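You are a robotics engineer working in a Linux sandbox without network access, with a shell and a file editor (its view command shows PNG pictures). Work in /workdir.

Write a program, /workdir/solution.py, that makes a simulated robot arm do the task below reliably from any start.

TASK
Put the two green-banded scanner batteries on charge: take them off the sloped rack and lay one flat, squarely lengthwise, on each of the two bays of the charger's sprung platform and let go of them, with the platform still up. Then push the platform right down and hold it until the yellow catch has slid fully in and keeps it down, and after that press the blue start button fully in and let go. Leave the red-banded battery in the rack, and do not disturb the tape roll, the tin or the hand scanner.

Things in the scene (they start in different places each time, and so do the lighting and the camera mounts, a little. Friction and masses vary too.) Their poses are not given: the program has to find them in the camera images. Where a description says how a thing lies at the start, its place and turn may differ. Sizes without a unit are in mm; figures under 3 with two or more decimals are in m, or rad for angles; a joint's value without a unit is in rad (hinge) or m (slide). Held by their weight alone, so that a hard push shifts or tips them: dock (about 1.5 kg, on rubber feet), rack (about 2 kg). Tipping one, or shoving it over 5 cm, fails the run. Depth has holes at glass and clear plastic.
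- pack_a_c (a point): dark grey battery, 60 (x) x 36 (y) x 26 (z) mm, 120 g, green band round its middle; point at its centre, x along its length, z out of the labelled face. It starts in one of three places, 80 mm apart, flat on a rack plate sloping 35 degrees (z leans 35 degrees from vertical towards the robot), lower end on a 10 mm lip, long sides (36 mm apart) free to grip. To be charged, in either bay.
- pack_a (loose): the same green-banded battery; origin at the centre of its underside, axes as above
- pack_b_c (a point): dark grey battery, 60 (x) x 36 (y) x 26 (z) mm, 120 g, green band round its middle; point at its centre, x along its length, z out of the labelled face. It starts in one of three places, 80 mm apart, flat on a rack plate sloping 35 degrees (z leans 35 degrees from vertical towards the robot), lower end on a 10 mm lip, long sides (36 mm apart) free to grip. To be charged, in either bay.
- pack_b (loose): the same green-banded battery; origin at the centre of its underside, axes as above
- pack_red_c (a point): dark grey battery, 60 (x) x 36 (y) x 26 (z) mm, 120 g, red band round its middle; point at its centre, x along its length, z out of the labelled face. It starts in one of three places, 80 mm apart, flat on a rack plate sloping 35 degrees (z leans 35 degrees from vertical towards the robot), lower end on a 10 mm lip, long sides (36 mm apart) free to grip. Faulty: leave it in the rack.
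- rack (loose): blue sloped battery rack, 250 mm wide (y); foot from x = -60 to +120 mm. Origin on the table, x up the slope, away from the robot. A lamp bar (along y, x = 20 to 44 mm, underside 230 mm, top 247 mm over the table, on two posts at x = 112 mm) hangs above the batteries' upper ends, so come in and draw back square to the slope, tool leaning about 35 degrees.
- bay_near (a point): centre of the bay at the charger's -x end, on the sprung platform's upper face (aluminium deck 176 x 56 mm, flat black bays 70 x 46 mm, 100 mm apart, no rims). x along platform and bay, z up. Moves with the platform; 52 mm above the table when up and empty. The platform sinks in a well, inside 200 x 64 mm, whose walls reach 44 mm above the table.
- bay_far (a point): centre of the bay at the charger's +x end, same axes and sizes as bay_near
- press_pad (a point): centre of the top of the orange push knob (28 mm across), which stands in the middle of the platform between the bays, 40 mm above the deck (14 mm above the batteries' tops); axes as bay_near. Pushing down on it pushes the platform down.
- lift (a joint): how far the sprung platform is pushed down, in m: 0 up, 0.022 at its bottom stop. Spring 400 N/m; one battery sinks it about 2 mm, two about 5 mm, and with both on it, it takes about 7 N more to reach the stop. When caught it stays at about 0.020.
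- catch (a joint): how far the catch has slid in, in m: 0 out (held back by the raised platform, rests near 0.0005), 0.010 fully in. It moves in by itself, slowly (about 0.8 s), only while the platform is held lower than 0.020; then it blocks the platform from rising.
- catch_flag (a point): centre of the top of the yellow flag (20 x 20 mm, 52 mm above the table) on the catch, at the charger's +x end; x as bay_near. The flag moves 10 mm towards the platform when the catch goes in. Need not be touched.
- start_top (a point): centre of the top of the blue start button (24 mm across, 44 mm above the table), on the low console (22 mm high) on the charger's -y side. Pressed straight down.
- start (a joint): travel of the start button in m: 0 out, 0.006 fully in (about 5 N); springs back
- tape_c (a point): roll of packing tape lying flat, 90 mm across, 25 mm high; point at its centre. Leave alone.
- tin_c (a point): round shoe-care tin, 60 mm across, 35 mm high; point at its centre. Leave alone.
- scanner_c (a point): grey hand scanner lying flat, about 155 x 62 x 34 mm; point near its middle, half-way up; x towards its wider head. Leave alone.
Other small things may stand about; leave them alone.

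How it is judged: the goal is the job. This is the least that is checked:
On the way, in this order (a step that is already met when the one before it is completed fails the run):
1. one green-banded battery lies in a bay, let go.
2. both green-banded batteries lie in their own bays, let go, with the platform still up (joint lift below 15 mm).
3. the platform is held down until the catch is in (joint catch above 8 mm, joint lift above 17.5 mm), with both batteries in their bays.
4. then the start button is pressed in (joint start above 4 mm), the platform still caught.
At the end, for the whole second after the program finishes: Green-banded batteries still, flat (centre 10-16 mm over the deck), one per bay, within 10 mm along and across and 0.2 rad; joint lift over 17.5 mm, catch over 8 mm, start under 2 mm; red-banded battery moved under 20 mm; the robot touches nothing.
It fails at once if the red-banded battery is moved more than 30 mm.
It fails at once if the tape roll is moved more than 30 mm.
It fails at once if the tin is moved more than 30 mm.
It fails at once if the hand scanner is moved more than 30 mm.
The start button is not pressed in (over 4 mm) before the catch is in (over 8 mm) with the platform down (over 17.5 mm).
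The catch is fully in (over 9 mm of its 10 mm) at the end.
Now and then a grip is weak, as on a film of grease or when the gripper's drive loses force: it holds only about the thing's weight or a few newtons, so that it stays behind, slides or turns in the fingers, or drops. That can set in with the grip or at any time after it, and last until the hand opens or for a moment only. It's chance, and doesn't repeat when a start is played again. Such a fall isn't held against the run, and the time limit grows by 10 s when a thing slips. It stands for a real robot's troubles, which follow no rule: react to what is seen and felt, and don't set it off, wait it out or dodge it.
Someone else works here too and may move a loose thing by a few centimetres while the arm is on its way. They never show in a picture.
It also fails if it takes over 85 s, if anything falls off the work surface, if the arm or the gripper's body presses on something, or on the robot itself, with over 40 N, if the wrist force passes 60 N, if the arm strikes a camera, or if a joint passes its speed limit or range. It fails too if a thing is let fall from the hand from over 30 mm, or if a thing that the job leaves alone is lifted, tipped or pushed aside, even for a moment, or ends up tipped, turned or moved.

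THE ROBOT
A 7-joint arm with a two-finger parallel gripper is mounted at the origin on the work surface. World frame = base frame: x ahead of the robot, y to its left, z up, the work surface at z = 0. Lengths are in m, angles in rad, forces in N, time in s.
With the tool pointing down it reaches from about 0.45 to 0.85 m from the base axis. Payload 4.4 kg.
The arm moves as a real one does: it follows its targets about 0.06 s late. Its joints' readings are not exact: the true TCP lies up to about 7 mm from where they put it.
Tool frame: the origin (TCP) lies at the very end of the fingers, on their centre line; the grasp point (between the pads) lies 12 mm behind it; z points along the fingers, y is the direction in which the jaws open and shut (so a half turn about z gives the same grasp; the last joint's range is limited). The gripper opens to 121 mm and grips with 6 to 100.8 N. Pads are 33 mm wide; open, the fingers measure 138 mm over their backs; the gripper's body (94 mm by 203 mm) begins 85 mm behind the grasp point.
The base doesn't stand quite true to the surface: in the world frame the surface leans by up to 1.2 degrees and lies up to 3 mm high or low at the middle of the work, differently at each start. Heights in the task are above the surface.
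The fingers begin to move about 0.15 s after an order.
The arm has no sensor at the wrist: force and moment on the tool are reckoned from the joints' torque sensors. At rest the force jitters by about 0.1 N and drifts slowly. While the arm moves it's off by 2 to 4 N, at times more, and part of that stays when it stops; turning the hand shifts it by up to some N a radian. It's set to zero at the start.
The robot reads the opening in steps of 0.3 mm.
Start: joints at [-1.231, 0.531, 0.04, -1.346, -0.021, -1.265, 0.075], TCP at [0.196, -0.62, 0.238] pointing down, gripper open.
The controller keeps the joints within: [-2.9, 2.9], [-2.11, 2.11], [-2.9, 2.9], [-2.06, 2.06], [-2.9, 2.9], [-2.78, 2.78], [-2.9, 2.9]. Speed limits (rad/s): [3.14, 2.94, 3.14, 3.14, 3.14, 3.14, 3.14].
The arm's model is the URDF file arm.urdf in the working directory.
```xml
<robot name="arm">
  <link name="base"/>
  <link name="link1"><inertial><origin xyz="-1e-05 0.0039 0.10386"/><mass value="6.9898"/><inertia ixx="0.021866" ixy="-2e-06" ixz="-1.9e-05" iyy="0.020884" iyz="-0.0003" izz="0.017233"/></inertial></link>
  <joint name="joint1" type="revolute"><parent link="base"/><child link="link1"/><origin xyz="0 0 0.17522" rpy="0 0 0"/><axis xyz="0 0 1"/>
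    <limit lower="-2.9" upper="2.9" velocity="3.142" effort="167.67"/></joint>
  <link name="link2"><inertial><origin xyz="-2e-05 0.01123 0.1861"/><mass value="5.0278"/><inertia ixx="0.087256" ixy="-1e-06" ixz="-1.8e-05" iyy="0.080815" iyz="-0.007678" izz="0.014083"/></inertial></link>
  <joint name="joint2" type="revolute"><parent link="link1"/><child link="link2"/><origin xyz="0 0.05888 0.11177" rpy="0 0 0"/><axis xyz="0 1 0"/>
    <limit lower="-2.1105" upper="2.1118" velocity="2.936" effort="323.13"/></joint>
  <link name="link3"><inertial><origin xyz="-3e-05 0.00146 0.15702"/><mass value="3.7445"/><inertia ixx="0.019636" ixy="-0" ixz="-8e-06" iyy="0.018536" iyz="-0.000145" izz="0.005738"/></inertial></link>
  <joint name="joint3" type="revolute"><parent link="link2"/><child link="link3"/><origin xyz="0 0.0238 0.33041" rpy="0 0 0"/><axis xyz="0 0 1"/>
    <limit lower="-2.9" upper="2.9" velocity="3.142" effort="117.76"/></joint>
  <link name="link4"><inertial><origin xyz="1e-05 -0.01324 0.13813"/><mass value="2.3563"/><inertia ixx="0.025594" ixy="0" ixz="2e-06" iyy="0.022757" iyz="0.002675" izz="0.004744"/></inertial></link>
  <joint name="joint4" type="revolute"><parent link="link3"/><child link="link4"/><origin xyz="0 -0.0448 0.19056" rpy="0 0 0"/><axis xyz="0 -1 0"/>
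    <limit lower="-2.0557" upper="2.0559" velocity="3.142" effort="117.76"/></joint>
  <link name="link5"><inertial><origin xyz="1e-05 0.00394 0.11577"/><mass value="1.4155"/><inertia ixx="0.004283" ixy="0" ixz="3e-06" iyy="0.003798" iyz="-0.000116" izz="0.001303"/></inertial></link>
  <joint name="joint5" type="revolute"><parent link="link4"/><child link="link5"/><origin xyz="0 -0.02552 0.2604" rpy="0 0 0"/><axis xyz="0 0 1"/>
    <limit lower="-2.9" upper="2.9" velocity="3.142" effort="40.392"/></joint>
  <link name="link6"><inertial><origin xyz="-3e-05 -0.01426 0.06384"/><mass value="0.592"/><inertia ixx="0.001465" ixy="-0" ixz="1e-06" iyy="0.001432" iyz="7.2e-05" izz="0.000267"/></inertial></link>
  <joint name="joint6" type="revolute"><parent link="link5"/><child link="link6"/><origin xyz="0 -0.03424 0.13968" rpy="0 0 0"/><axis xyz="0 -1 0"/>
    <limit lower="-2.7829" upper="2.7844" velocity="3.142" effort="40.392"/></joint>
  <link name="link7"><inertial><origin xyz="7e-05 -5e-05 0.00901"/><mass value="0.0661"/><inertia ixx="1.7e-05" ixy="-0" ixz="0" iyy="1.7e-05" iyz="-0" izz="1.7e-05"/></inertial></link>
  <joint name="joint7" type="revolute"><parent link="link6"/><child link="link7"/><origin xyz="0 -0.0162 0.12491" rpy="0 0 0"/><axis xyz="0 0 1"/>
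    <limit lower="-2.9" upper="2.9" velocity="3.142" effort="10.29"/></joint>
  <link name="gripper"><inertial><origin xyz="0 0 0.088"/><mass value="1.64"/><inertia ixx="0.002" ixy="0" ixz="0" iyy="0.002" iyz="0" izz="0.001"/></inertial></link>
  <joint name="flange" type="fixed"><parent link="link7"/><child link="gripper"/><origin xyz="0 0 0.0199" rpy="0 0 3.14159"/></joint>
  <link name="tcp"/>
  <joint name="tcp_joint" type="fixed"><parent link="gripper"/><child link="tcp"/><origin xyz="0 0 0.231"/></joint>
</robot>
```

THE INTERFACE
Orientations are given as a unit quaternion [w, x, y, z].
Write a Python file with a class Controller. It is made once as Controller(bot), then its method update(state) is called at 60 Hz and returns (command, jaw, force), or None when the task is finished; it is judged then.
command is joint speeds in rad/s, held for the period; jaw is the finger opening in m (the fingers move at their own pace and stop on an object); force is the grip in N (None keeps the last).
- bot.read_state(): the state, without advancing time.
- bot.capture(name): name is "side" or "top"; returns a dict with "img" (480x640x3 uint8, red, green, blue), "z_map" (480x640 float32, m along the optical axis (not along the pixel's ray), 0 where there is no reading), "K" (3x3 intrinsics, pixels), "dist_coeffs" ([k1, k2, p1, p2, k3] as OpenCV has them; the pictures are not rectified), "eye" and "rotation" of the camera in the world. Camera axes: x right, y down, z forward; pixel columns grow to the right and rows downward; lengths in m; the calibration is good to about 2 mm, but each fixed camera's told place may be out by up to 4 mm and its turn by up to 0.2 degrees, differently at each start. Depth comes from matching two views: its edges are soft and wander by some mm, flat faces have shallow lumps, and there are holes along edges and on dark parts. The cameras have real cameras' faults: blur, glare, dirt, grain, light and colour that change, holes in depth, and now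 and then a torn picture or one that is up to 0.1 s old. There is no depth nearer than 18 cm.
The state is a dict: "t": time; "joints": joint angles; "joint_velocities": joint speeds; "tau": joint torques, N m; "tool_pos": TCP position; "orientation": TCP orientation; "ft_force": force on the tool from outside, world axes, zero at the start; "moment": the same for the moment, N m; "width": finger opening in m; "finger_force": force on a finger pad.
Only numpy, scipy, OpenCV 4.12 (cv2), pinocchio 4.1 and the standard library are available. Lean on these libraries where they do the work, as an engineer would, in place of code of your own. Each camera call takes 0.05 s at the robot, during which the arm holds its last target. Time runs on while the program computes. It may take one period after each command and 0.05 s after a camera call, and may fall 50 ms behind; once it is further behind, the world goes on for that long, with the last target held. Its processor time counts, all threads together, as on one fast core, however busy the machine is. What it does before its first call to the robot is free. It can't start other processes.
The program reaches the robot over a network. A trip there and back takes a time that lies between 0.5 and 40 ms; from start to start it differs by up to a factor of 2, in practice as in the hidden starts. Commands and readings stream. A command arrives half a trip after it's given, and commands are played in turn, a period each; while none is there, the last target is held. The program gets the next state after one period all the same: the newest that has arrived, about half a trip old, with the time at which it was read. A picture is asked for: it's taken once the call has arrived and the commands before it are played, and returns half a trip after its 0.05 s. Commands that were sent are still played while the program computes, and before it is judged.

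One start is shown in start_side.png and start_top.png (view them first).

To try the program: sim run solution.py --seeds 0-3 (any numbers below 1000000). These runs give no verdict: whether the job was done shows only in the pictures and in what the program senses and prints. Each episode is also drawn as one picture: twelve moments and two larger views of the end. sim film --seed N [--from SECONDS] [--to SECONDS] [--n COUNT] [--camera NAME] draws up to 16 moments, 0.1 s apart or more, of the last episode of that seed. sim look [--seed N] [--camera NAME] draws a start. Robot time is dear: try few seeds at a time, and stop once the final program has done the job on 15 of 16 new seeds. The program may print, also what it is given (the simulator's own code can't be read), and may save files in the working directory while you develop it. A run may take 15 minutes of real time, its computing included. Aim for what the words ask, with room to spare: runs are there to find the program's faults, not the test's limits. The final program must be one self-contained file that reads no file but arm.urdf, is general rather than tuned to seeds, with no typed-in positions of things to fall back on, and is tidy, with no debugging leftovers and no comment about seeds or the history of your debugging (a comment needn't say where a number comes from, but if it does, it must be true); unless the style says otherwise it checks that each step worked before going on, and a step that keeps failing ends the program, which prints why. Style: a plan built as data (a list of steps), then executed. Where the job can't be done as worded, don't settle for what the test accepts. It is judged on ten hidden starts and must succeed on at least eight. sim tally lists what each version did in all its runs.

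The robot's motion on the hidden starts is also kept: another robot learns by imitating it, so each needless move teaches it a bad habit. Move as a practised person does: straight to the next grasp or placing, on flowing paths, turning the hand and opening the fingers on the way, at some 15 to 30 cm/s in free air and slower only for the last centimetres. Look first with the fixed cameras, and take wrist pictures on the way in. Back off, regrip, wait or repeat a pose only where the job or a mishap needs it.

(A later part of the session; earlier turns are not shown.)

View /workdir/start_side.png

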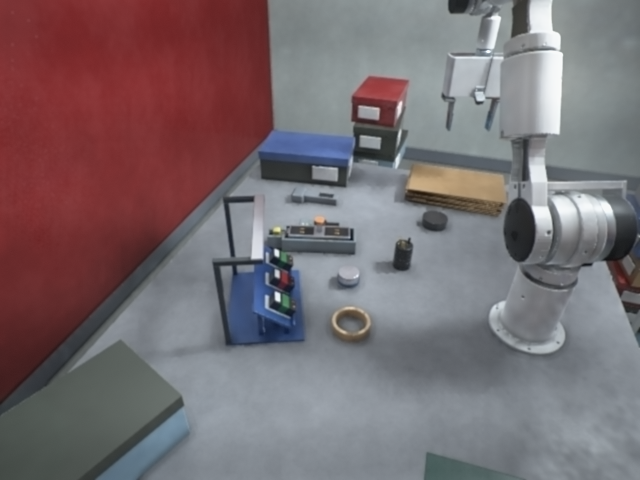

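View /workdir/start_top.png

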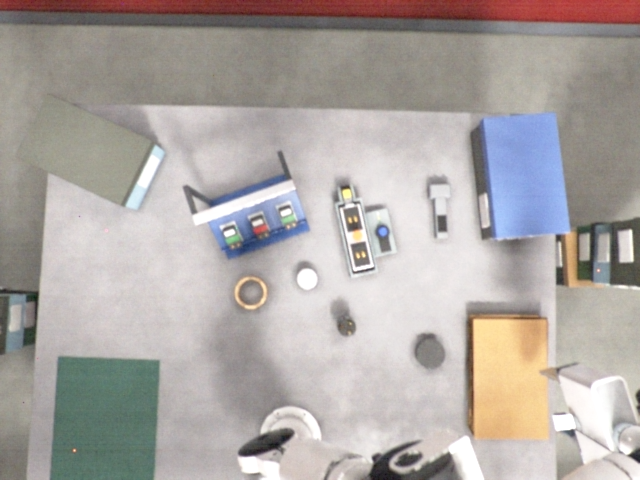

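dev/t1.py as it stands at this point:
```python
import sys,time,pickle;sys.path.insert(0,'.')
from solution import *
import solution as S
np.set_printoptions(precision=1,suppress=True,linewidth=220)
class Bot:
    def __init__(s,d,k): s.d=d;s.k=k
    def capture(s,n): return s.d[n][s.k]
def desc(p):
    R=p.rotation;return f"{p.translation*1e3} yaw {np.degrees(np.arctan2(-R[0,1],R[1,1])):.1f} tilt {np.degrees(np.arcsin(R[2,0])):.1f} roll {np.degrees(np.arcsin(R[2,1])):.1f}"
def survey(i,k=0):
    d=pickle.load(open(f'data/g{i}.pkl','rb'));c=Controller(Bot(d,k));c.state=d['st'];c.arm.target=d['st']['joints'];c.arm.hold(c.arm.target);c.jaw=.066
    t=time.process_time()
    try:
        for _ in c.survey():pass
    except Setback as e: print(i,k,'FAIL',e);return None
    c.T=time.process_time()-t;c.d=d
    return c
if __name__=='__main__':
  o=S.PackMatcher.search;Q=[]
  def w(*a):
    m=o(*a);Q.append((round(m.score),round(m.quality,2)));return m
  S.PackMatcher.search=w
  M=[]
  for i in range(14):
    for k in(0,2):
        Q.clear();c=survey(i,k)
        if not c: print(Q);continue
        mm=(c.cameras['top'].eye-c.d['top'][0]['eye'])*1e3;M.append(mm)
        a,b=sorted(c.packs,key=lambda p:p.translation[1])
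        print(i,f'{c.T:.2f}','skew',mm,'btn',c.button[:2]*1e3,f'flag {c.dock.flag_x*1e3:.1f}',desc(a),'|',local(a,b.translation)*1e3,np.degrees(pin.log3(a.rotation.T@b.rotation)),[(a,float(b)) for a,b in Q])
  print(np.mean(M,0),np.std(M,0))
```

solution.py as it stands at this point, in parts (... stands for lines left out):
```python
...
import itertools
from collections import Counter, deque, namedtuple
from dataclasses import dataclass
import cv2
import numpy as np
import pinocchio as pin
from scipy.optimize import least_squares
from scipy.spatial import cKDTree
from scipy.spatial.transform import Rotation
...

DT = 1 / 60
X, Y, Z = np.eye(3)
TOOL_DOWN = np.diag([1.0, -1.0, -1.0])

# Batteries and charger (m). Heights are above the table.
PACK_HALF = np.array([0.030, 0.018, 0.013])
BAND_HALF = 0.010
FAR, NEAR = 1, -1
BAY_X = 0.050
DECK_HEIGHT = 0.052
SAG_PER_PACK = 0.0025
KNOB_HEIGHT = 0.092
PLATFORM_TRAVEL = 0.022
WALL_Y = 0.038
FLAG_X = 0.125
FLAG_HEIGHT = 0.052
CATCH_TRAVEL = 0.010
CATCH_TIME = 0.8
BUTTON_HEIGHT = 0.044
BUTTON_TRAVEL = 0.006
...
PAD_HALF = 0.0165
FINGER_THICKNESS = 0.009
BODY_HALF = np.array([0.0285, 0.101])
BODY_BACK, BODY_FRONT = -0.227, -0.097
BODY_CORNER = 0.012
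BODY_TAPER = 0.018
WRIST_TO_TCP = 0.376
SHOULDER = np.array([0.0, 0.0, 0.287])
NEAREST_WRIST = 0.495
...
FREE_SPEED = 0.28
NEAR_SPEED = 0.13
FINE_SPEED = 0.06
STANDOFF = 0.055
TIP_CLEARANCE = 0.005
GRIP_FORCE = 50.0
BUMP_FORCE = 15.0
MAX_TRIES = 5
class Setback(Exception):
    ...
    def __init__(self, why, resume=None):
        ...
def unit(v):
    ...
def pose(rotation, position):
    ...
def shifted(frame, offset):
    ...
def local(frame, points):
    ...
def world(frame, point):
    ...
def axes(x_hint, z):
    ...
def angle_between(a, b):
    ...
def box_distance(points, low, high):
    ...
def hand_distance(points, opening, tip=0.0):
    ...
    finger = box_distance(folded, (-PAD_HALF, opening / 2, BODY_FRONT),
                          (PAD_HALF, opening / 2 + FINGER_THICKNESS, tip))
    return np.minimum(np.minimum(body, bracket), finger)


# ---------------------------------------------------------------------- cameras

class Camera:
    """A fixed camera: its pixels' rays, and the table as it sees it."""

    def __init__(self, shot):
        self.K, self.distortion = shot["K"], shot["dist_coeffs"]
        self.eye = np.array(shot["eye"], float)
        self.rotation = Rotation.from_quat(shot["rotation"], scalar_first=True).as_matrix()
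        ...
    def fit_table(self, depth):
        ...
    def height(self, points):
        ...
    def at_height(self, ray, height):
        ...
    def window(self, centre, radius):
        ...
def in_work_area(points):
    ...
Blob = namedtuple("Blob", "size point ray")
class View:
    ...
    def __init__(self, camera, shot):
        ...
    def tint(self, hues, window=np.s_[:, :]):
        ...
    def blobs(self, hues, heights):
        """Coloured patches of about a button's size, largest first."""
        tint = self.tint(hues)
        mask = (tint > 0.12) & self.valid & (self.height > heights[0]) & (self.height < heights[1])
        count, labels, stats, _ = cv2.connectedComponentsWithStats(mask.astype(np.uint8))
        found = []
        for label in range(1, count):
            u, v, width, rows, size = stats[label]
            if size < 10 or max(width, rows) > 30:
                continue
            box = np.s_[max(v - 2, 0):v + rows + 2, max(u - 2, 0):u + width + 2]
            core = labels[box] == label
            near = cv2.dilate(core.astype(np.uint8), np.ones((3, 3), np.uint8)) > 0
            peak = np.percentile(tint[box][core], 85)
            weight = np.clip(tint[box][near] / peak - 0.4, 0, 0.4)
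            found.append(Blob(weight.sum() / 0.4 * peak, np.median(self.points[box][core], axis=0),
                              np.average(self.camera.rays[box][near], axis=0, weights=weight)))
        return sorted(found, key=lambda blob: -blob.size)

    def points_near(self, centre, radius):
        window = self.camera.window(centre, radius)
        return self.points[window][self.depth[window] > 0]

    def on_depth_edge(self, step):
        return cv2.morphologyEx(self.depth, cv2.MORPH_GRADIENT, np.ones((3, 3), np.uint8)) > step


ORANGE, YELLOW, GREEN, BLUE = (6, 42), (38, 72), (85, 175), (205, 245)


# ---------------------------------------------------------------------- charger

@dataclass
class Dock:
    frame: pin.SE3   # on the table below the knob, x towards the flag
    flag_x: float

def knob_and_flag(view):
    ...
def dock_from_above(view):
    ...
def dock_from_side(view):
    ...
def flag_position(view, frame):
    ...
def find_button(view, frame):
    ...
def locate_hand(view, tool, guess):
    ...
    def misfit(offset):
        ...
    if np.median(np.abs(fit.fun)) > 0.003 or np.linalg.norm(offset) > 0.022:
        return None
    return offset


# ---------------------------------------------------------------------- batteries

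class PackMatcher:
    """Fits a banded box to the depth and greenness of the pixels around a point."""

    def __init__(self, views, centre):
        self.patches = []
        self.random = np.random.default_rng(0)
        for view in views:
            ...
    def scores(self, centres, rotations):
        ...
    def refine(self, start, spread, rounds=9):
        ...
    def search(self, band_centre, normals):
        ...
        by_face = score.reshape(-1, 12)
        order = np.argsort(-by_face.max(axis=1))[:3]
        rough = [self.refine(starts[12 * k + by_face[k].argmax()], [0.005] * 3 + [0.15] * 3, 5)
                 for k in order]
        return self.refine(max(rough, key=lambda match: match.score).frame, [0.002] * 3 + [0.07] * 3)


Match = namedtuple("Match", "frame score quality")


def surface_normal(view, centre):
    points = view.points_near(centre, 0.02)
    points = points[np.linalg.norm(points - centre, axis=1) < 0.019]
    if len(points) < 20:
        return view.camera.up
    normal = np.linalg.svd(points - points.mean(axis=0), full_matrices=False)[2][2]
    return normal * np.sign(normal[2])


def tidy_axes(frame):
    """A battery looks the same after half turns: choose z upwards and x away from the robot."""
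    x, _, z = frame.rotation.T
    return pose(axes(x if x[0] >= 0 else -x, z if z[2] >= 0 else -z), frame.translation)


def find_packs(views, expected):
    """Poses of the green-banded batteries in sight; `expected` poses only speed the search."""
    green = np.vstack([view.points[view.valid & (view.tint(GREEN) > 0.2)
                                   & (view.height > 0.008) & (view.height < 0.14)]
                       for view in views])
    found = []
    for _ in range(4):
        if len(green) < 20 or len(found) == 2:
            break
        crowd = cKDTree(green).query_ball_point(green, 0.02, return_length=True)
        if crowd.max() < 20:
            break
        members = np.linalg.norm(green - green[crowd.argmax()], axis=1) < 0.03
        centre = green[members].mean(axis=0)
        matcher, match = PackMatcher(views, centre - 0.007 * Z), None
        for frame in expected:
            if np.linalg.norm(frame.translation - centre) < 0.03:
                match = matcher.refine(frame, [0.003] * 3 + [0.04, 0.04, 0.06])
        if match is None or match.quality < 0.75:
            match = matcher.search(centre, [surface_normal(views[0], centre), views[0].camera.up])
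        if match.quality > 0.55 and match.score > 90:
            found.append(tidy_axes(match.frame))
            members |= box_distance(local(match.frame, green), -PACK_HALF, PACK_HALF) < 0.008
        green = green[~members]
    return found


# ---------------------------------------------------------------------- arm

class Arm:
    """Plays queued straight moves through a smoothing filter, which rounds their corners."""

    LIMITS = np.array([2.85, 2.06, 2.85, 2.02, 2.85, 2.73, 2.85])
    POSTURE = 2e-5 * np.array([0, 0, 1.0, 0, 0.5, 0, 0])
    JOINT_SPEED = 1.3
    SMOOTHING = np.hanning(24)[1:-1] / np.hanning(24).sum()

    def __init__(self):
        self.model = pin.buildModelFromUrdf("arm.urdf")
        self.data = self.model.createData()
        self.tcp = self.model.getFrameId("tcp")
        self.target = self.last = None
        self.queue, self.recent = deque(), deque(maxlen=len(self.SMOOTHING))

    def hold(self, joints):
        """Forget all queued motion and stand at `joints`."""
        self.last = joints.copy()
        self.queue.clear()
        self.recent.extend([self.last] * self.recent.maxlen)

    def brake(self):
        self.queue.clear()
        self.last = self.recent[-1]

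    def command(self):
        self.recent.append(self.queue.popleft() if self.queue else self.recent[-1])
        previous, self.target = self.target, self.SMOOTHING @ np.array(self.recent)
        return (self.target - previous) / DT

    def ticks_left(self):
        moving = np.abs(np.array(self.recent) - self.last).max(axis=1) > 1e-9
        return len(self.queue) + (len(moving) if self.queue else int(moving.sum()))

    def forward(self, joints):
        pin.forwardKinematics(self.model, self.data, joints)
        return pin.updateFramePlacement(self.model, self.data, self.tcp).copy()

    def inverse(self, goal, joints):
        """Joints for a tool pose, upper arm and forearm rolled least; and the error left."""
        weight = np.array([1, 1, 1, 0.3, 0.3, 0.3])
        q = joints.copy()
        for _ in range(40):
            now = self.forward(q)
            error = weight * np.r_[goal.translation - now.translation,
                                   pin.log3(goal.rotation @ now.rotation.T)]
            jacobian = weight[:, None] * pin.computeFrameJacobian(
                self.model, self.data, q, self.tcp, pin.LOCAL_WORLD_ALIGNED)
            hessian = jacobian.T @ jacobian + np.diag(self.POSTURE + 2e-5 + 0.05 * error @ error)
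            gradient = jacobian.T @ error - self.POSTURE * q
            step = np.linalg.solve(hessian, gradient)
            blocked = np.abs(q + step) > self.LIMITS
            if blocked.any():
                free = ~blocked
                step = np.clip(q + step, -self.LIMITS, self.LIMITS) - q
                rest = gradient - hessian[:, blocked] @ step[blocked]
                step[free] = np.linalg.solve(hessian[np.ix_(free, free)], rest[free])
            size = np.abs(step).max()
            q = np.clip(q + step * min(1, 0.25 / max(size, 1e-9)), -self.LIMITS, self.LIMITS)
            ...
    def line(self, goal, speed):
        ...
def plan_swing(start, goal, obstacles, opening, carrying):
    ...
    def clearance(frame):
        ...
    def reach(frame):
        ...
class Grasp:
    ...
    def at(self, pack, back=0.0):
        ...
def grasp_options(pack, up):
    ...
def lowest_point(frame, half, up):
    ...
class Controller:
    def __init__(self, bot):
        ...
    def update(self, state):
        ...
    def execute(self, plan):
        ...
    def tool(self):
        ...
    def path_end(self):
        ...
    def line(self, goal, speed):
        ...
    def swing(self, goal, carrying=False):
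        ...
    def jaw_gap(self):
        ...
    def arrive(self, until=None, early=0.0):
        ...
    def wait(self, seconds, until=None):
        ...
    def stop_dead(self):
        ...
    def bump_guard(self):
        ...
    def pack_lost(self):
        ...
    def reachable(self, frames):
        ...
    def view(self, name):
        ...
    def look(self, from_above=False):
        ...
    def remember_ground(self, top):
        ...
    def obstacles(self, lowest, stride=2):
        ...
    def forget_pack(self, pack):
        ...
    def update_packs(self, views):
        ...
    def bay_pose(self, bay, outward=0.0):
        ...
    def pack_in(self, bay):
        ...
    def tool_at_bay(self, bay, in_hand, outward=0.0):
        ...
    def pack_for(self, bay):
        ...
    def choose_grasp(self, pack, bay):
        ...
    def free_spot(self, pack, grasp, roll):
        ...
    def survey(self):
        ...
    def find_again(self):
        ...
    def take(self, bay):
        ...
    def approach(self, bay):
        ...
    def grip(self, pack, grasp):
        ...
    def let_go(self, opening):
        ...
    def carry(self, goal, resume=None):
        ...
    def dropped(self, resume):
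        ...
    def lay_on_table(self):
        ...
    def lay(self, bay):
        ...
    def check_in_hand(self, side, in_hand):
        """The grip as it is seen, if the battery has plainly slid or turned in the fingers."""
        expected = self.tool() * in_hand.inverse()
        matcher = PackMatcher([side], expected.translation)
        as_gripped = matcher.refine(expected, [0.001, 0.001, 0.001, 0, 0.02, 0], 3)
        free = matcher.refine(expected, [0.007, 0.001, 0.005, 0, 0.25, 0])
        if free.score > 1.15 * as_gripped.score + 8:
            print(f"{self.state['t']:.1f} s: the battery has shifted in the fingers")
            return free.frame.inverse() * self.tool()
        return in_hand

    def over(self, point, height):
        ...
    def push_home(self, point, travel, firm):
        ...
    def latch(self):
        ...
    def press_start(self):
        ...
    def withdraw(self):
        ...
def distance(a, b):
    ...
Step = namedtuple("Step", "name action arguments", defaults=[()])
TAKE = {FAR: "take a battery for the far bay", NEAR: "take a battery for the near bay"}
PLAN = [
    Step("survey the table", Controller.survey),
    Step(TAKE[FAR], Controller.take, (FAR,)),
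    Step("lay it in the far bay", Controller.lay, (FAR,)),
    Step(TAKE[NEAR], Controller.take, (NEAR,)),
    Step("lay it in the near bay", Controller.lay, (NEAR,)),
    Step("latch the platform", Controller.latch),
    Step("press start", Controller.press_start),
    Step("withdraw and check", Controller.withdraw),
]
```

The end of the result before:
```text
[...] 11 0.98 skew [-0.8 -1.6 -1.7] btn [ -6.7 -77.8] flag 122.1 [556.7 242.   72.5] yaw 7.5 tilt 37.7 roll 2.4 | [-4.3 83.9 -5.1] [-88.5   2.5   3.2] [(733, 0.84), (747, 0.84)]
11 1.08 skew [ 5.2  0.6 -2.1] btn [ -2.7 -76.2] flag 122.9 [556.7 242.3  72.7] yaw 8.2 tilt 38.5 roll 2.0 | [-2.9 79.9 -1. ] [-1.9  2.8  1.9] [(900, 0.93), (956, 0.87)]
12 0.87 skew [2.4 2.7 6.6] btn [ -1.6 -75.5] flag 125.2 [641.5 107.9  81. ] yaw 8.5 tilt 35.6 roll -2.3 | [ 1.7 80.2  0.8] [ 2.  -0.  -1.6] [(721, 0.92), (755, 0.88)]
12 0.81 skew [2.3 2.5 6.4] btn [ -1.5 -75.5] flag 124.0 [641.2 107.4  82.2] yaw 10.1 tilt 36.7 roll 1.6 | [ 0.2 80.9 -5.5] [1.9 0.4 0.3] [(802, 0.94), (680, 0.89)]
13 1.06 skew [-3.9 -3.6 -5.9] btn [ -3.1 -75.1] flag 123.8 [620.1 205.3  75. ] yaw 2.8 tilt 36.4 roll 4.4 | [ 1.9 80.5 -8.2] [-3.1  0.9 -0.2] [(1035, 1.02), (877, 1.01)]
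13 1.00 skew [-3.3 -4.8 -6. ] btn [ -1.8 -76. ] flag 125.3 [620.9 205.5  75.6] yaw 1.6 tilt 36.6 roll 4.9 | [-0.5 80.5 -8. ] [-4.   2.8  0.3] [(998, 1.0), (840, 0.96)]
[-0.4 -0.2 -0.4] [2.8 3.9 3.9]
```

```bash
cd /workdir; cat > dev/t2.py <<'E'
from t1 import *
import cProfile,pstats
cProfile.run('survey(3)','/tmp/p');pstats.Stats('/tmp/p').sort_stats('cumtime').print_stats(22)
D=[]
for i in range(14):
    c=survey(i);top=View(c.cameras['top'],c.d['top'][1]);f=dock_from_above(top);k,fl=knob_and_flag(top)
    p=local(f,top.points_near(world(f,.09*Z),.03));m=(p[:,2]>.072)&(np.hypot(p[:,0],p[:,1])<.025)
    P=local(f,top.points_near(world(f,.05*Z),.13));dk=(P[:,2]>.046)&(abs(P[:,0])<.1)&(abs(P[:,1])<.034)
    side=View(c.cameras['side'],c.d['side'][1]);g=dock_from_side(side).frame
    P2=local(g,side.points_near(world(g,.05*Z),.16));w=(P2[:,2]>.012)&(P2[:,2]<.034)&(abs(P2[:,1]-.036)<.005)&(abs(P2[:,0])<.12)
    k2,f2=knob_and_flag(side)
    D.append(np.r_[local(f,top.camera.at_height(fl.ray,.052))[0],p[m].mean(0)[:2],P[dk].mean(0)[:2],np.percentile(P2[w,0],[2,98]).mean(),pin.log3(f.rotation.T@g.rotation)[2],local(g,side.camera.at_height(k2.ray,.089))[:2]]*1e3)
print(np.array(D),np.mean(D,0),np.std(D,0),sep='\n')
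E
export OMP_NUM_THREADS=1 OPENBLAS_NUM_THREADS=1; python3 dev/t2.py
```

```text
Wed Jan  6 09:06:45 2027    /tmp/p

         43951 function calls (43949 primitive calls) in 0.602 seconds

   Ordered by: cumulative time
   List reduced from 252 to 22 due to restriction <22>

   ncalls  tottime  percall  cumtime  percall filename:lineno(function)
        1    0.000    0.000    0.602    0.602 {built-in method builtins.exec}
        1    0.000    0.000    0.602    0.602 <string>:1(<module>)
        1    0.001    0.001    0.602    0.602 /workdir/dev/t1.py:10(survey)
        2    0.002    0.001    0.580    0.290 /workdir/solution.py:860(survey)
        1    0.012    0.012    0.376    0.376 /workdir/solution.py:402(find_packs)
        2    0.006    0.003    0.353    0.176 /workdir/solution.py:368(search)
        8    0.015    0.002    0.271    0.034 /workdir/solution.py:354(refine)
       58    0.213    0.004    0.270    0.005 /workdir/solution.py:334(scores)
        3    0.060    0.020    0.108    0.036 /workdir/solution.py:173(__init__)
        1    0.001    0.001    0.071    0.071 /workdir/solution.py:710(view)
      148    0.001    0.000    0.043    0.000 /workdir/solution.py:93(axes)
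        5    0.010    0.002    0.041    0.008 /workdir/solution.py:192(blobs)
        2    0.001    0.000    0.040    0.020 /workdir/solution.py:123(__init__)
      932    0.030    0.000    0.030    0.000 {method 'reduce' of 'numpy.ufunc' objects}
        2    0.000    0.000    0.029    0.015 /workdir/solution.py:230(knob_and_flag)
        8    0.024    0.003    0.024    0.003 {transform}
        1    0.001    0.001    0.024    0.024 /workdir/solution.py:248(dock_from_side)
        1    0.019    0.019    0.019    0.019 {built-in method _pickle.load}


[[123.2  -2.3  -1.2  -3.3  -2.1   1.3  -6.7  -0.2   5.2]
 [123.8  -2.3  -2.5   0.9  -0.2  -5.5  19.2  -1.9   3.9]
 [121.8  -1.4   0.7   0.2  -1.6  -0.1   1.4  -1.2   5.8]
 [122.7  -3.1  -1.9  -0.5  -0.6  -2.1  18.3  -2.5   5.1]
 [122.5  -2.7  -0.4  -2.9  -1.1  -3.3  -7.1  -1.7   4.2]
 [122.1  -3.4  -2.7  -3.4  -2.2   1.7  16.4  -2.3   4.6]
 [123.   -0.4  -0.4  -1.9  -0.1  -1.9   8.1  -0.9   2.1]
 [125.9  -1.   -0.2   3.6  -0.2  -0.3  13.5  -0.5   1.7]
 [126.2   0.1   1.4   0.7  -0.7  -0.6   9.5  -0.1   2.5]
 [121.6  -2.    0.1  -3.3  -1.7   0.3   7.6  -0.4   4.8]
 [122.7  -4.1   0.1   0.4  -0.3  -0.5  11.2  -1.9   4.2]
 [127.4  -6.4  -3.6  -3.9  -2.8  -0.8   2.6  -0.4   0.7]
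 [125.5   0.4  -0.4  -2.   -1.   -2.4  11.4  -1.    2.6]
 [122.4  -0.8  -1.5   0.8  -1.3  -1.6  13.   -1.2   2.5]]
[123.6  -2.1  -0.9  -1.   -1.1  -1.1   8.5  -1.2   3.6]
[1.8 1.8 1.4 2.2 0.8 1.8 8.  0.8 1.5]
```

```bash
cd /workdir; wc -l solution.py; python3 - <<'E'
s=open('solution.py').read()
a=s.index('class Camera:');b=s.index('    def points_near')
s=s[:a]+'''WORK_LOW, WORK_HIGH = np.array([0.3, -0.46, -0.03]), np.array([0.88, 0.46, 0.36])
ORANGE, YELLOW, GREEN, BLUE = (6, 42), (38, 72), (85, 175), (205, 245)   # hues in degrees

Blob = namedtuple("Blob", "size point ray")


class Camera:
    """A fixed camera, cropped to the work space: its pixels' rays, and the table as it sees it."""

    def __init__(self, shot):
        self.K, self.distortion = np.array(shot["K"], float), shot["dist_coeffs"]
        self.eye = np.array(shot["eye"], float)
        self.rotation = Rotation.from_quat(shot["rotation"], scalar_first=True).as_matrix()
        rows, cols = shot["z_map"].shape
        corners = self.project(np.array(list(itertools.product(*zip(WORK_LOW, WORK_HIGH)))))
        u0, v0 = np.maximum(corners.min(axis=0), 0).astype(int)
        u1, v1 = np.minimum(corners.max(axis=0), (cols, rows)).astype(int)
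        self.crop = np.s_[v0:v1, u0:u1]
        coarse = np.dstack(np.meshgrid(np.arange(1.5, cols, 4), np.arange(1.5, rows, 4)))
        ideal = cv2.undistortPoints(coarse.reshape(-1, 1, 2), self.K, self.distortion)
        ideal = cv2.resize(ideal.reshape(coarse.shape).astype(np.float32), (cols, rows))
        self.rays = cv2.transform(ideal[self.crop], self.rotation)
        self.K[:2, 2] -= (u0, v0)
        self.fit_table(shot["z_map"][self.crop])

    def fit_table(self, depth):
        points = (self.eye + self.rays[::3, ::3] * depth[::3, ::3, None]).reshape(-1, 3)
        points = points[(box_distance(points, WORK_LOW, WORK_HIGH) < 0) & (points[:, 2] < 0.025)]
        if len(points) < 500:
            raise Setback("the table is not seen")
        design = np.column_stack([points[:, :2], np.ones(len(points))])
        keep = np.ones(len(points), bool)
        for band in (0.010, 0.006, 0.004, 0.004):
            plane = np.linalg.lstsq(design[keep], points[keep, 2], rcond=None)[0]
            keep = np.abs(points[:, 2] - design @ plane) < band
        self.up = unit(np.array([-plane[0], -plane[1], 1.0]))
        self.eye_height = self.up @ (self.eye - plane[2] * Z)

    def project(self, points):
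        return cv2.projectPoints((points - self.eye) @ self.rotation, np.zeros(3), np.zeros(3),
                                 self.K, self.distortion)[0][:, 0]

    def height(self, points):
        return (points - self.eye) @ self.up + self.eye_height

    def at_height(self, ray, height):
        return self.eye + ray * (height - self.eye_height) / (ray @ self.up)

    def window(self, centre, radius):
        """Slices of the picture that hold a ball."""
        (u, v), = self.project(centre[None])
        r = 1.1 * radius * self.K[0, 0] / ((centre - self.eye) @ self.rotation[:, 2])
        return np.s_[max(int(v - r), 0):max(int(v + r) + 2, 1),
                     max(int(u - r), 0):max(int(u + r) + 2, 1)]


class View:
    """One picture, with a point and a white-balanced colour for every pixel."""

    def __init__(self, camera, shot):
        self.camera = camera
        raw, image = shot["z_map"][camera.crop], shot["img"][camera.crop]
        self.depth = np.where(raw > 0, raw, cv2.medianBlur(raw, 3))
        relative = camera.rays * cv2.merge([self.depth] * 3)
        self.points = cv2.transform(relative, np.column_stack([np.eye(3), camera.eye]))
        self.height = cv2.transform(relative, np.r_[camera.up, camera.eye_height][None])
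        self.valid = cv2.inRange(self.points, WORK_LOW, WORK_HIGH) > 0
        table = self.valid[::5, ::5] & (np.abs(self.height[::5, ::5]) < 0.004)
        grey = np.median(image[::5, ::5][table], axis=0) + 1.0 if table.any() else np.ones(3)
        image = cv2.GaussianBlur(image, (3, 3), 0.7).astype(np.float32)
        image = cv2.transform(image, np.diag(grey.mean() / grey))
        self.hue, saturation, self.value = cv2.split(cv2.cvtColor(image, cv2.COLOR_RGB2HSV))
        self.chroma = saturation * self.value

    def tint(self, hues, window=np.s_[:, :]):
        """How strongly pixels have one of these hues, whatever their brightness."""
        hue = self.hue[window]
        return self.chroma[window] / (self.value[window] + 15) * ((hue > hues[0]) & (hue < hues[1]))

    def blobs(self, hues, heights):
        """Coloured patches of about a button's size, strongest first."""
        tint = self.tint(hues)
        mask = (tint > 0.12) & self.valid & (self.height > heights[0]) & (self.height < heights[1])
        count, labels, stats, _ = cv2.connectedComponentsWithStats(mask.astype(np.uint8))
        found = []
        for label in np.flatnonzero((stats[:, 4] >= 10) & (stats[:, 2:4].max(axis=1) <= 30)):
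            u, v, cols, rows, _ = stats[label]
            box = np.s_[max(v - 2, 0):v + rows + 2, max(u - 2, 0):u + cols + 2]
            core = labels[box] == label
            near = cv2.dilate(core.astype(np.uint8), np.ones((3, 3), np.uint8)) > 0
            chroma = self.chroma[box] * (tint[box] > 0)
            peak = np.percentile(chroma[core], 85)
            weight = np.clip(chroma[near] / peak - 0.35, 0, 0.45)
            found.append(Blob(weight.sum() * peak, np.median(self.points[box][core], axis=0),
                              np.average(self.camera.rays[box][near], axis=0, weights=weight)))
        return sorted(found, key=lambda blob: -blob.size)

'''+s[b:]
s=s.replace("count, labels, stats, _ =","_, labels, stats, _ =")
s=s.replace('''ORANGE, YELLOW, GREEN, BLUE = (6, 42), (38, 72), (85, 175), (205, 245)


''','')
a=s.index('class PackMatcher:');b=s.index('def surface_normal')
s=s[:a]+'''Match = namedtuple("Match", "frame score quality")


class PackMatcher:
    """Fits a banded box to the depth and greenness of the pixels around a point."""

    RADIUS = 0.046

    def __init__(self, views, centre):
        self.up = views[0].camera.up
        self.random = np.random.default_rng(0)
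        self.patches = []
        for view in views:
            window = view.camera.window(centre, self.RADIUS)
            depth = view.depth[window]
            chequer = np.indices(depth.shape).sum(axis=0) % 2 == 0
            rays, depth = view.camera.rays[window][chequer], depth[chequer]
            green = view.tint(GREEN, window)[chequer]
            off_centre = np.linalg.norm(np.cross(rays, centre - view.camera.eye), axis=1)
            keep = (depth > 0) & (off_centre < self.RADIUS * np.linalg.norm(rays, axis=1))
            if keep.sum() > 20:
                level = max(0.7 * np.sort(green[keep])[-8], 0.15)
                self.patches.append((view.camera.eye, np.ascontiguousarray(rays[keep].T),
                                     depth[keep], np.minimum(green[keep] / level, 1)))

    def scores(self, centres, rotations):
        """For each pose: how well it explains the pixels, and how many it should be seen in."""
        score, area = np.zeros(len(centres)), np.zeros(len(centres))
        half = PACK_HALF.astype(np.float32)[:, None, None]
        into_pack = rotations.transpose(2, 0, 1).astype(np.float32, order="C")
        for eye, rays, depth, green in self.patches:
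            origin = (into_pack * (eye - centres).astype(np.float32)).sum(axis=2, keepdims=True)
            direction = (into_pack.reshape(-1, 3) @ rays).reshape(3, len(centres), -1) + 1e-9
            middle, reach = -origin / direction, half / np.abs(direction)
            enter, leave = (middle - reach).max(axis=0), (middle + reach).min(axis=0)
            cover = (0.5 + (leave - enter) / 0.008).clip(0, 1)
            gap = depth - enter
            seen = cover * (2 + gap / 0.006).clip(0, 1)
            band = (0.5 + (BAND_HALF - np.abs(origin[0] + enter * direction[0])) / 0.003).clip(0, 1)
            shape = 1 / (1 + (gap / 0.004) ** 2) - 0.7 * ((gap - 0.004) / 0.010).clip(0, 1)
            score += (cover * shape).sum(axis=1) + (seen * band) @ (3 * green - 1.5)
            area += seen.sum(axis=1)
        return score, area

    def refine(self, start, shifts, turns, rounds=8):
        """Cross-entropy search. `shifts` (along the battery's axes) and `turns` (rotation
        vectors in its frame) say how far to look in each direction."""
        turns = np.atleast_2d(turns)
        mean, spread = np.zeros(3 + len(turns)), np.ones(3 + len(turns))

        def poses(trials):
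            return (start.translation + (trials[:, :3] * shifts) @ start.rotation.T,
                    start.rotation @ Rotation.from_rotvec(trials[:, 3:] @ turns).as_matrix())

        for _ in range(rounds):
            steps = self.random.normal(size=(16, len(mean))) * spread
            trials = mean + np.vstack([steps, -steps])
            best = trials[np.argsort(-self.scores(*poses(trials))[0])[:7]]
            mean, spread = best.mean(axis=0), 0.55 * spread + 0.45 * best.std(axis=0)
        centre, rotation = poses(mean[None])
        (score,), (area,) = self.scores(centre, rotation)
        return Match(pose(rotation[0], centre[0]), score, score / max(area, 1))

    def settle(self, start):
        """Refine a pose. Lying level, or square on the rack's slope, is preferred if it fits as well."""
        start = tidy_axes(start)
        free = self.refine(start, 0.003, 0.08 * np.eye(3))
        resting = resting_rotation(tidy_axes(free.frame).rotation, self.up)
        if resting is None:
            return free
        level = self.refine(pose(resting, free.frame.translation), 0.001, 0.04 * self.up @ resting, 5)
        return level if level.score > 0.94 * free.score else free

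    def search(self, band_centre, normals):
        """Try each face up at every heading, then refine the best for each face."""
        rough = []
        for face in range(3):
            depth = 0.0 if face == 0 else PACK_HALF[face] - 0.004
            starts = [pose(np.roll(base @ pin.exp3(heading * Z), face + 1, axis=1),
                           band_centre - depth * base[:, 2])
                      for base in (axes(X, normal) for normal in normals)
                      for heading in np.arange(12) * np.pi / 12]
            score, _ = self.scores(np.array([start.translation for start in starts]),
                                   np.array([start.rotation for start in starts]))
            rough.append(self.refine(starts[score.argmax()], 0.005, 0.15 * np.eye(3), 6))
        best, second = sorted(rough, key=lambda match: -match.score)[:2]
        finalists = [best, second] if second.score > 0.8 * best.score else [best]
        return max((self.settle(match.frame) for match in finalists), key=lambda match: match.score)


def resting_rotation(rotation, up):
    """The nearest way of lying level or on the rack's slope, or None if none is near."""
    ahead = axes(np.cross(rotation[:, 1], up), up)
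    for resting in (ahead, ahead @ pin.exp3(-RACK_SLOPE * Y)):
        if angle_between(resting, rotation) < 0.2:
            return resting
    return None


'''+s[b:]
s=s.replace("match = matcher.refine(frame, [0.003] * 3 + [0.04, 0.04, 0.06])","match = matcher.settle(frame)")
s=s.replace("match.score > 90","match.score > 45")
s=s.replace("BAND_HALF = 0.010\n","BAND_HALF = 0.010\nRACK_SLOPE = np.radians(35)\n")
s=s.replace('''matcher.refine(expected, [0.001, 0.001, 0.001, 0, 0.02, 0], 3)''','''matcher.refine(expected, 0.001, 0.02 * Y, 3)''').replace('''matcher.refine(expected, [0.007, 0.001, 0.005, 0, 0.25, 0])''','''matcher.refine(expected, (0.007, 0.001, 0.005), 0.25 * Y)''').replace("as_gripped.score + 8","as_gripped.score + 5")
open('solution.py','w').write(s)
E
export OMP_NUM_THREADS=1 OPENBLAS_NUM_THREADS=1; python3 dev/t1.py;  python3 dev/t2.py | tail -42
```

```text
1118 solution.py
0 0.40 skew [ 0.1 -9.3  5.5] btn [ -2.2 -75.5] flag 124.7 [671.3  43.1  72.3] yaw 12.0 tilt 34.0 roll 0.4 | [  3.3 160.5  -2.6] [-1.   0.  -1.5] [(433, 0.96), (316, 0.91)]
0 0.39 skew [ 0.7 -9.6  5.4] btn [ -1.8 -75.6] flag 124.4 [670.8  42.6  73.2] yaw 10.7 tilt 34.1 roll 0.3 | [  0.6 160.6  -2.2] [-0.4 -0.  -0.5] [(443, 0.98), (350, 0.96)]
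1 0.46 skew [-3.9 -3.8 -3.4] btn [ -0.6 -75.5] flag 122.0 [620.9 225.1  78.8] yaw 22.3 tilt 35.2 roll 0.7 | [ 0.6 80.2  0.8] [0. 0. 0.] [(546, 1.0), (460, 0.94)]
1 0.44 skew [-4.3 -3.6 -3.7] btn [ -0.6 -75.4] flag 122.8 [620.7 224.5  78.6] yaw 23.0 tilt 35.2 roll 0.6 | [ 1.5 80.6 -0.2] [-1.1  0.  -1.6] [(535, 0.98), (480, 0.99)]
2 0.29 skew [ 1.7  0.6 -4.1] btn [ -0.9 -75. ] flag 121.5 [621.2  75.5  79.9] yaw 10.9 tilt 36.2 roll -0.0 | [ 1.3 78.  -0.8] [1.9 0.  2.7] [(425, 0.98), (327, 0.84)]
2 0.35 skew [ 1.4  0.6 -3.8] btn [ -0.9 -75. ] flag 121.5 [621.6  73.7  79.4] yaw 10.2 tilt 36.1 roll 0.0 | [ 0.9 80.2  0.7] [ 2.6 -0.   3.7] [(430, 0.99), (351, 0.94)]
3 0.46 skew [ 3.2  1.7 -3.9] btn [ -0.6 -75.1] flag 123.8 [618.  206.6  77.6] yaw 13.0 tilt 35.5 roll 0.7 | [ 7.7 79.7 -2.6] [0.7 0.  1. ] [(481, 0.95), (419, 0.97)]
3 0.54 skew [ 3.1  1.7 -3.9] btn [ -0.5 -74.8] flag 122.8 [618.3 207.2  78.6] yaw 10.8 tilt 35.4 roll 0.7 | [ 4.1 79.6 -1.6] [0.5 0.  0.7] [(494, 0.99), (427, 0.95)]
4 0.50 skew [2.4 0.2 1.9] btn [ -0.9 -75.8] flag 121.5 [630.2  73.8  79.5] yaw -0.4 tilt 34.9 roll 1.1 | [ -2.3 160.8   0.9] [1.5 0.  2.1] [(458, 0.96), (395, 1.01)]
4 0.43 skew [ 2.4 -0.1  1.7] btn [ -0.9 -75.8] flag 122.2 [629.7  74.1  78.8] yaw 4.5 tilt 35.0 roll 1.0 | [  9.  160.7  -7.2] [-1.4  0.  -2. ] [(481, 1.0), (388, 0.99)]
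5 0.38 skew [3.8 0.1 1.1] btn [ -1.1 -76.3] flag 123.0 [693.3  92.7  74.7] yaw 12.6 tilt 34.2 roll -0.0 | [  1.9 159.4  -3. ] [-0.  -0.  -0.1] [(448, 0.91), (333, 0.85)]
5 0.50 skew [ 3.3 -0.1  1. ] btn [ -1.3 -76.3] flag 123.1 [691.9  92.2  73.9] yaw 12.6 tilt 34.2 roll -0.1 | [  4.7 160.2  -2.9] [-0.1 -0.  -0.1] [(446, 0.92), (351, 0.9)]
6 0.48 skew [3.2 4.3 3.2] btn [ -1.  -75.5] flag 123.1 [548.4 253.3  86.3] yaw 25.8 tilt 35.9 roll 0.5 | [-1.6 81.  -1.5] [-0.9  0.  -1.3] [(550, 0.97), (503, 0.98)]
6 0.51 skew [3.3 4.4 3.3] btn [ -1.1 -75.4] flag 123.2 [547.2 253.   84.1] yaw 27.3 tilt 35.9 roll 0.5 | [ 1.8 81.2 -2. ] [-0.6 -0.  -0.9] [(548, 0.96), (477, 0.95)]
7 0.42 skew [3.4 3.2 1.6] btn [ -0.4 -75.9] flag 122.0 [655.6  95.7  80.3] yaw 18.7 tilt 34.2 roll 0.3 | [  4.6 159.1  -2.8] [-0.7  0.  -1. ] [(466, 0.96), (352, 0.88)]
7 0.36 skew [3.  3.9 1.9] btn [ -0.8 -76. ] flag 121.9 [655.6  94.8  79.9] yaw 17.4 tilt 34.2 roll 0.3 | [  1.7 160.   -1.2] [-1.7 -0.  -2.4] [(423, 0.94), (352, 0.9)]
8 0.41 skew [-1.  -4.8  1.4] btn [  0.1 -75.8] flag 123.2 [664.  114.3  74.2] yaw 19.5 tilt 34.6 roll 0.1 | [-1.  78.6  0.3] [1.9 0.  2.7] [(353, 0.9), (390, 0.88)]
8 0.50 skew [-1.1 -4.7  1.3] btn [  0.1 -75.7] flag 123.6 [663.8 114.1  75.1] yaw 19.9 tilt 34.6 roll 0.1 | [-1.  79.4 -0.3] [1.1 0.  1.5] [(351, 0.86), (387, 0.86)]
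9 0.57 skew [-2.7  2.6 -4.6] btn [ -2.3 -73.6] flag 123.4 [583.4 174.5  68.4] yaw 30.4 tilt 34.1 roll 0.0 | [ 0.7 80.9 -0.6] [-0.4 -0.  -0.6] [(454, 0.96), (416, 0.97)]
9 0.49 skew [-4.8  2.5 -4.3] btn [ -4.6 -73.9] flag 123.5 [582.3 174.3  67.6] yaw 30.6 tilt 34.1 roll 0.0 | [ 1.8 80.8 -0.4] [-0.9 -0.  -1.3] [(469, 0.98), (420, 0.97)]
10 0.41 skew [-0.5  2.9 -4. ] btn [ -1.2 -75.6] flag 122.5 [602.8  34.2  74.1] yaw 19.0 tilt 34.4 roll 0.8 | [ 0.1 79.6  1.1] [0.2 0.  0.3] [(375, 0.94), (344, 0.97)]
10 0.51 skew [-0.2  2.3 -3.9] btn [ -1.4 -75.5] flag 123.5 [603.7  33.9  74.9] yaw 17.6 tilt 34.3 roll 0.8 | [-1.8 80.   1.9] [ 1.5 -0.   2.1] [(384, 0.95), (354, 0.98)]
11 0.52 skew [-0.4 -1.7 -1.8] btn [ -5.8 -78.3] flag 122.8 [556.4 241.9  72.7] yaw 6.3 tilt 35.2 roll -0.4 | [-3.1 79.3  2.7] [-0.  0. -0.] [(368, 0.82), (416, 0.8)]
11 0.56 skew [ 6.   0.6 -2. ] btn [ -1.8 -76.5] flag 123.5 [556.5 242.1  72.8] yaw 6.7 tilt 35.3 roll -0.4 | [-2.4 80.   2.7] [1.5 0.  2.1] [(454, 0.93), (486, 0.89)]
12 0.37 skew [3.5 3.  6.7] btn [ -0.3 -76.1] flag 122.7 [641.9 108.1  80.9] yaw 9.6 tilt 35.7 roll -0.6 | [ 1.7 80.  -1.9] [-1.  -0.  -1.5] [(361, 0.93), (383, 0.89)]
12 0.57 skew [3.3 2.7 6.6] btn [ -0.2 -76.1] flag 122.8 [641.6 107.3  82.6] yaw 11.3 tilt 35.7 roll -0.6 | [ 3.1 81.1 -4.2] [-1.2  0.  -1.7] [(387, 0.89), (331, 0.86)]
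13 0.46 skew [-2.1 -4.1 -5.9] btn [ -1.5 -75.3] flag 123.8 [621.7 205.2  76. ] yaw 1.8 tilt 34.5 roll 0.3 | [ 2.9 81.  -2.6] [-0.3  0.  -0.5] [(510, 1.01), (429, 0.97)]
13 0.53 skew [-1.5 -5.3 -6.1] btn [ -0.1 -75.9] flag 125.2 [621.9 205.4  75.7] yaw 1.4 tilt 34.5 roll 0.3 | [ 2.6 81.1 -2.6] [-0.4  0.  -0.6] [(488, 0.98), (404, 0.92)]
[ 0.9 -0.3 -0.5] [2.7 3.8 3.9]

   ncalls  tottime  percall  cumtime  percall filename:lineno(function)
        1    0.000    0.000    0.522    0.522 {built-in method builtins.exec}
        1    0.000    0.000    0.522    0.522 <string>:1(<module>)
        1    0.000    0.000    0.522    0.522 /workdir/dev/t1.py:10(survey)
        2    0.000    0.000    0.499    0.250 /workdir/solution.py:892(survey)
        1    0.011    0.011    0.345    0.345 /workdir/solution.py:434(find_packs)
        2    0.005    0.002    0.317    0.158 /workdir/solution.py:393(search)
       12    0.014    0.001    0.278    0.023 /workdir/solution.py:364(refine)
       96    0.183    0.002    0.238    0.002 /workdir/solution.py:345(scores)
   100/94    0.000    0.000    0.154    0.002 {built-in method builtins.max}
        6    0.000    0.000    0.154    0.026 /workdir/solution.py:407(<genexpr>)
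        4    0.000    0.000    0.154    0.038 /workdir/solution.py:383(settle)
        1    0.000    0.000    0.058    0.058 /workdir/solution.py:742(view)
        2    0.001    0.001    0.053    0.027 /workdir/solution.py:130(__init__)
        3    0.009    0.003    0.049    0.016 /workdir/solution.py:180(__init__)
     1524    0.039    0.000    0.039    0.000 {method 'reduce' of 'numpy.ufunc' objects}
        5    0.007    0.001    0.039    0.008 /workdir/solution.py:200(blobs)
        2    0.000    0.000    0.033    0.016 /workdir/solution.py:234(knob_and_flag)
        2    0.010    0.005    0.027    0.013 /workdir/solution.py:146(fit_table)
        1    0.002    0.002    0.023    0.023 /workdir/solution.py:252(dock_from_side)
        1    0.020    0.020    0.020    0.020 {built-in method _pickle.load}
       11    0.019    0.002    0.019    0.002 {transform}
      790    0.002    0.000    0.019    0.000 {method 'clip' of 'numpy.ndarray' objects}


[[123.3  -0.9  -1.5  -1.9  -2.3   1.3  -5.7  -0.    1.4]
 [123.7  -1.   -2.8   2.2  -0.5  -5.2  20.8  -0.7   1.4]
 [122.8  -0.2   0.7   1.4  -1.7  -0.1   2.4  -0.6   2.6]
 [123.1  -1.6  -2.3   1.1  -1.   -2.3  18.   -1.5   3. ]
 [123.1  -1.3  -0.6  -1.4  -1.3  -3.2  -6.9  -0.9   2.3]
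 [123.   -1.1  -2.4  -1.3  -1.9   1.4  17.2  -0.7   1.4]
 [123.6   0.9  -0.6  -0.5  -0.3  -2.5   7.6   0.2  -0.4]
 [124.5  -0.7  -0.3   3.8  -0.3  -0.2  12.6   0.   -0.1]
 [124.8   0.9   1.7   1.3  -0.3  -0.8   7.5  -0.    0.1]
 [122.4  -0.9   0.3  -2.3  -1.6   0.3   3.   -0.1   1.6]
 [122.9  -2.2  -0.    2.1  -0.5  -0.3  12.6  -0.5   1.2]
 [128.5  -5.   -3.1  -2.6  -2.3  -0.7   0.2   0.3  -0.6]
 [124.5   1.    0.   -1.7  -0.5  -3.3  11.3  -0.3   0.9]
 [123.4   0.4  -1.8   2.   -1.6  -2.   10.7  -0.5   1.1]]
[123.8  -0.8  -0.9   0.2  -1.1  -1.3   7.9  -0.4   1.1]
[1.5 1.5 1.4 2.  0.7 1.8 8.2 0.5 1.1]
```

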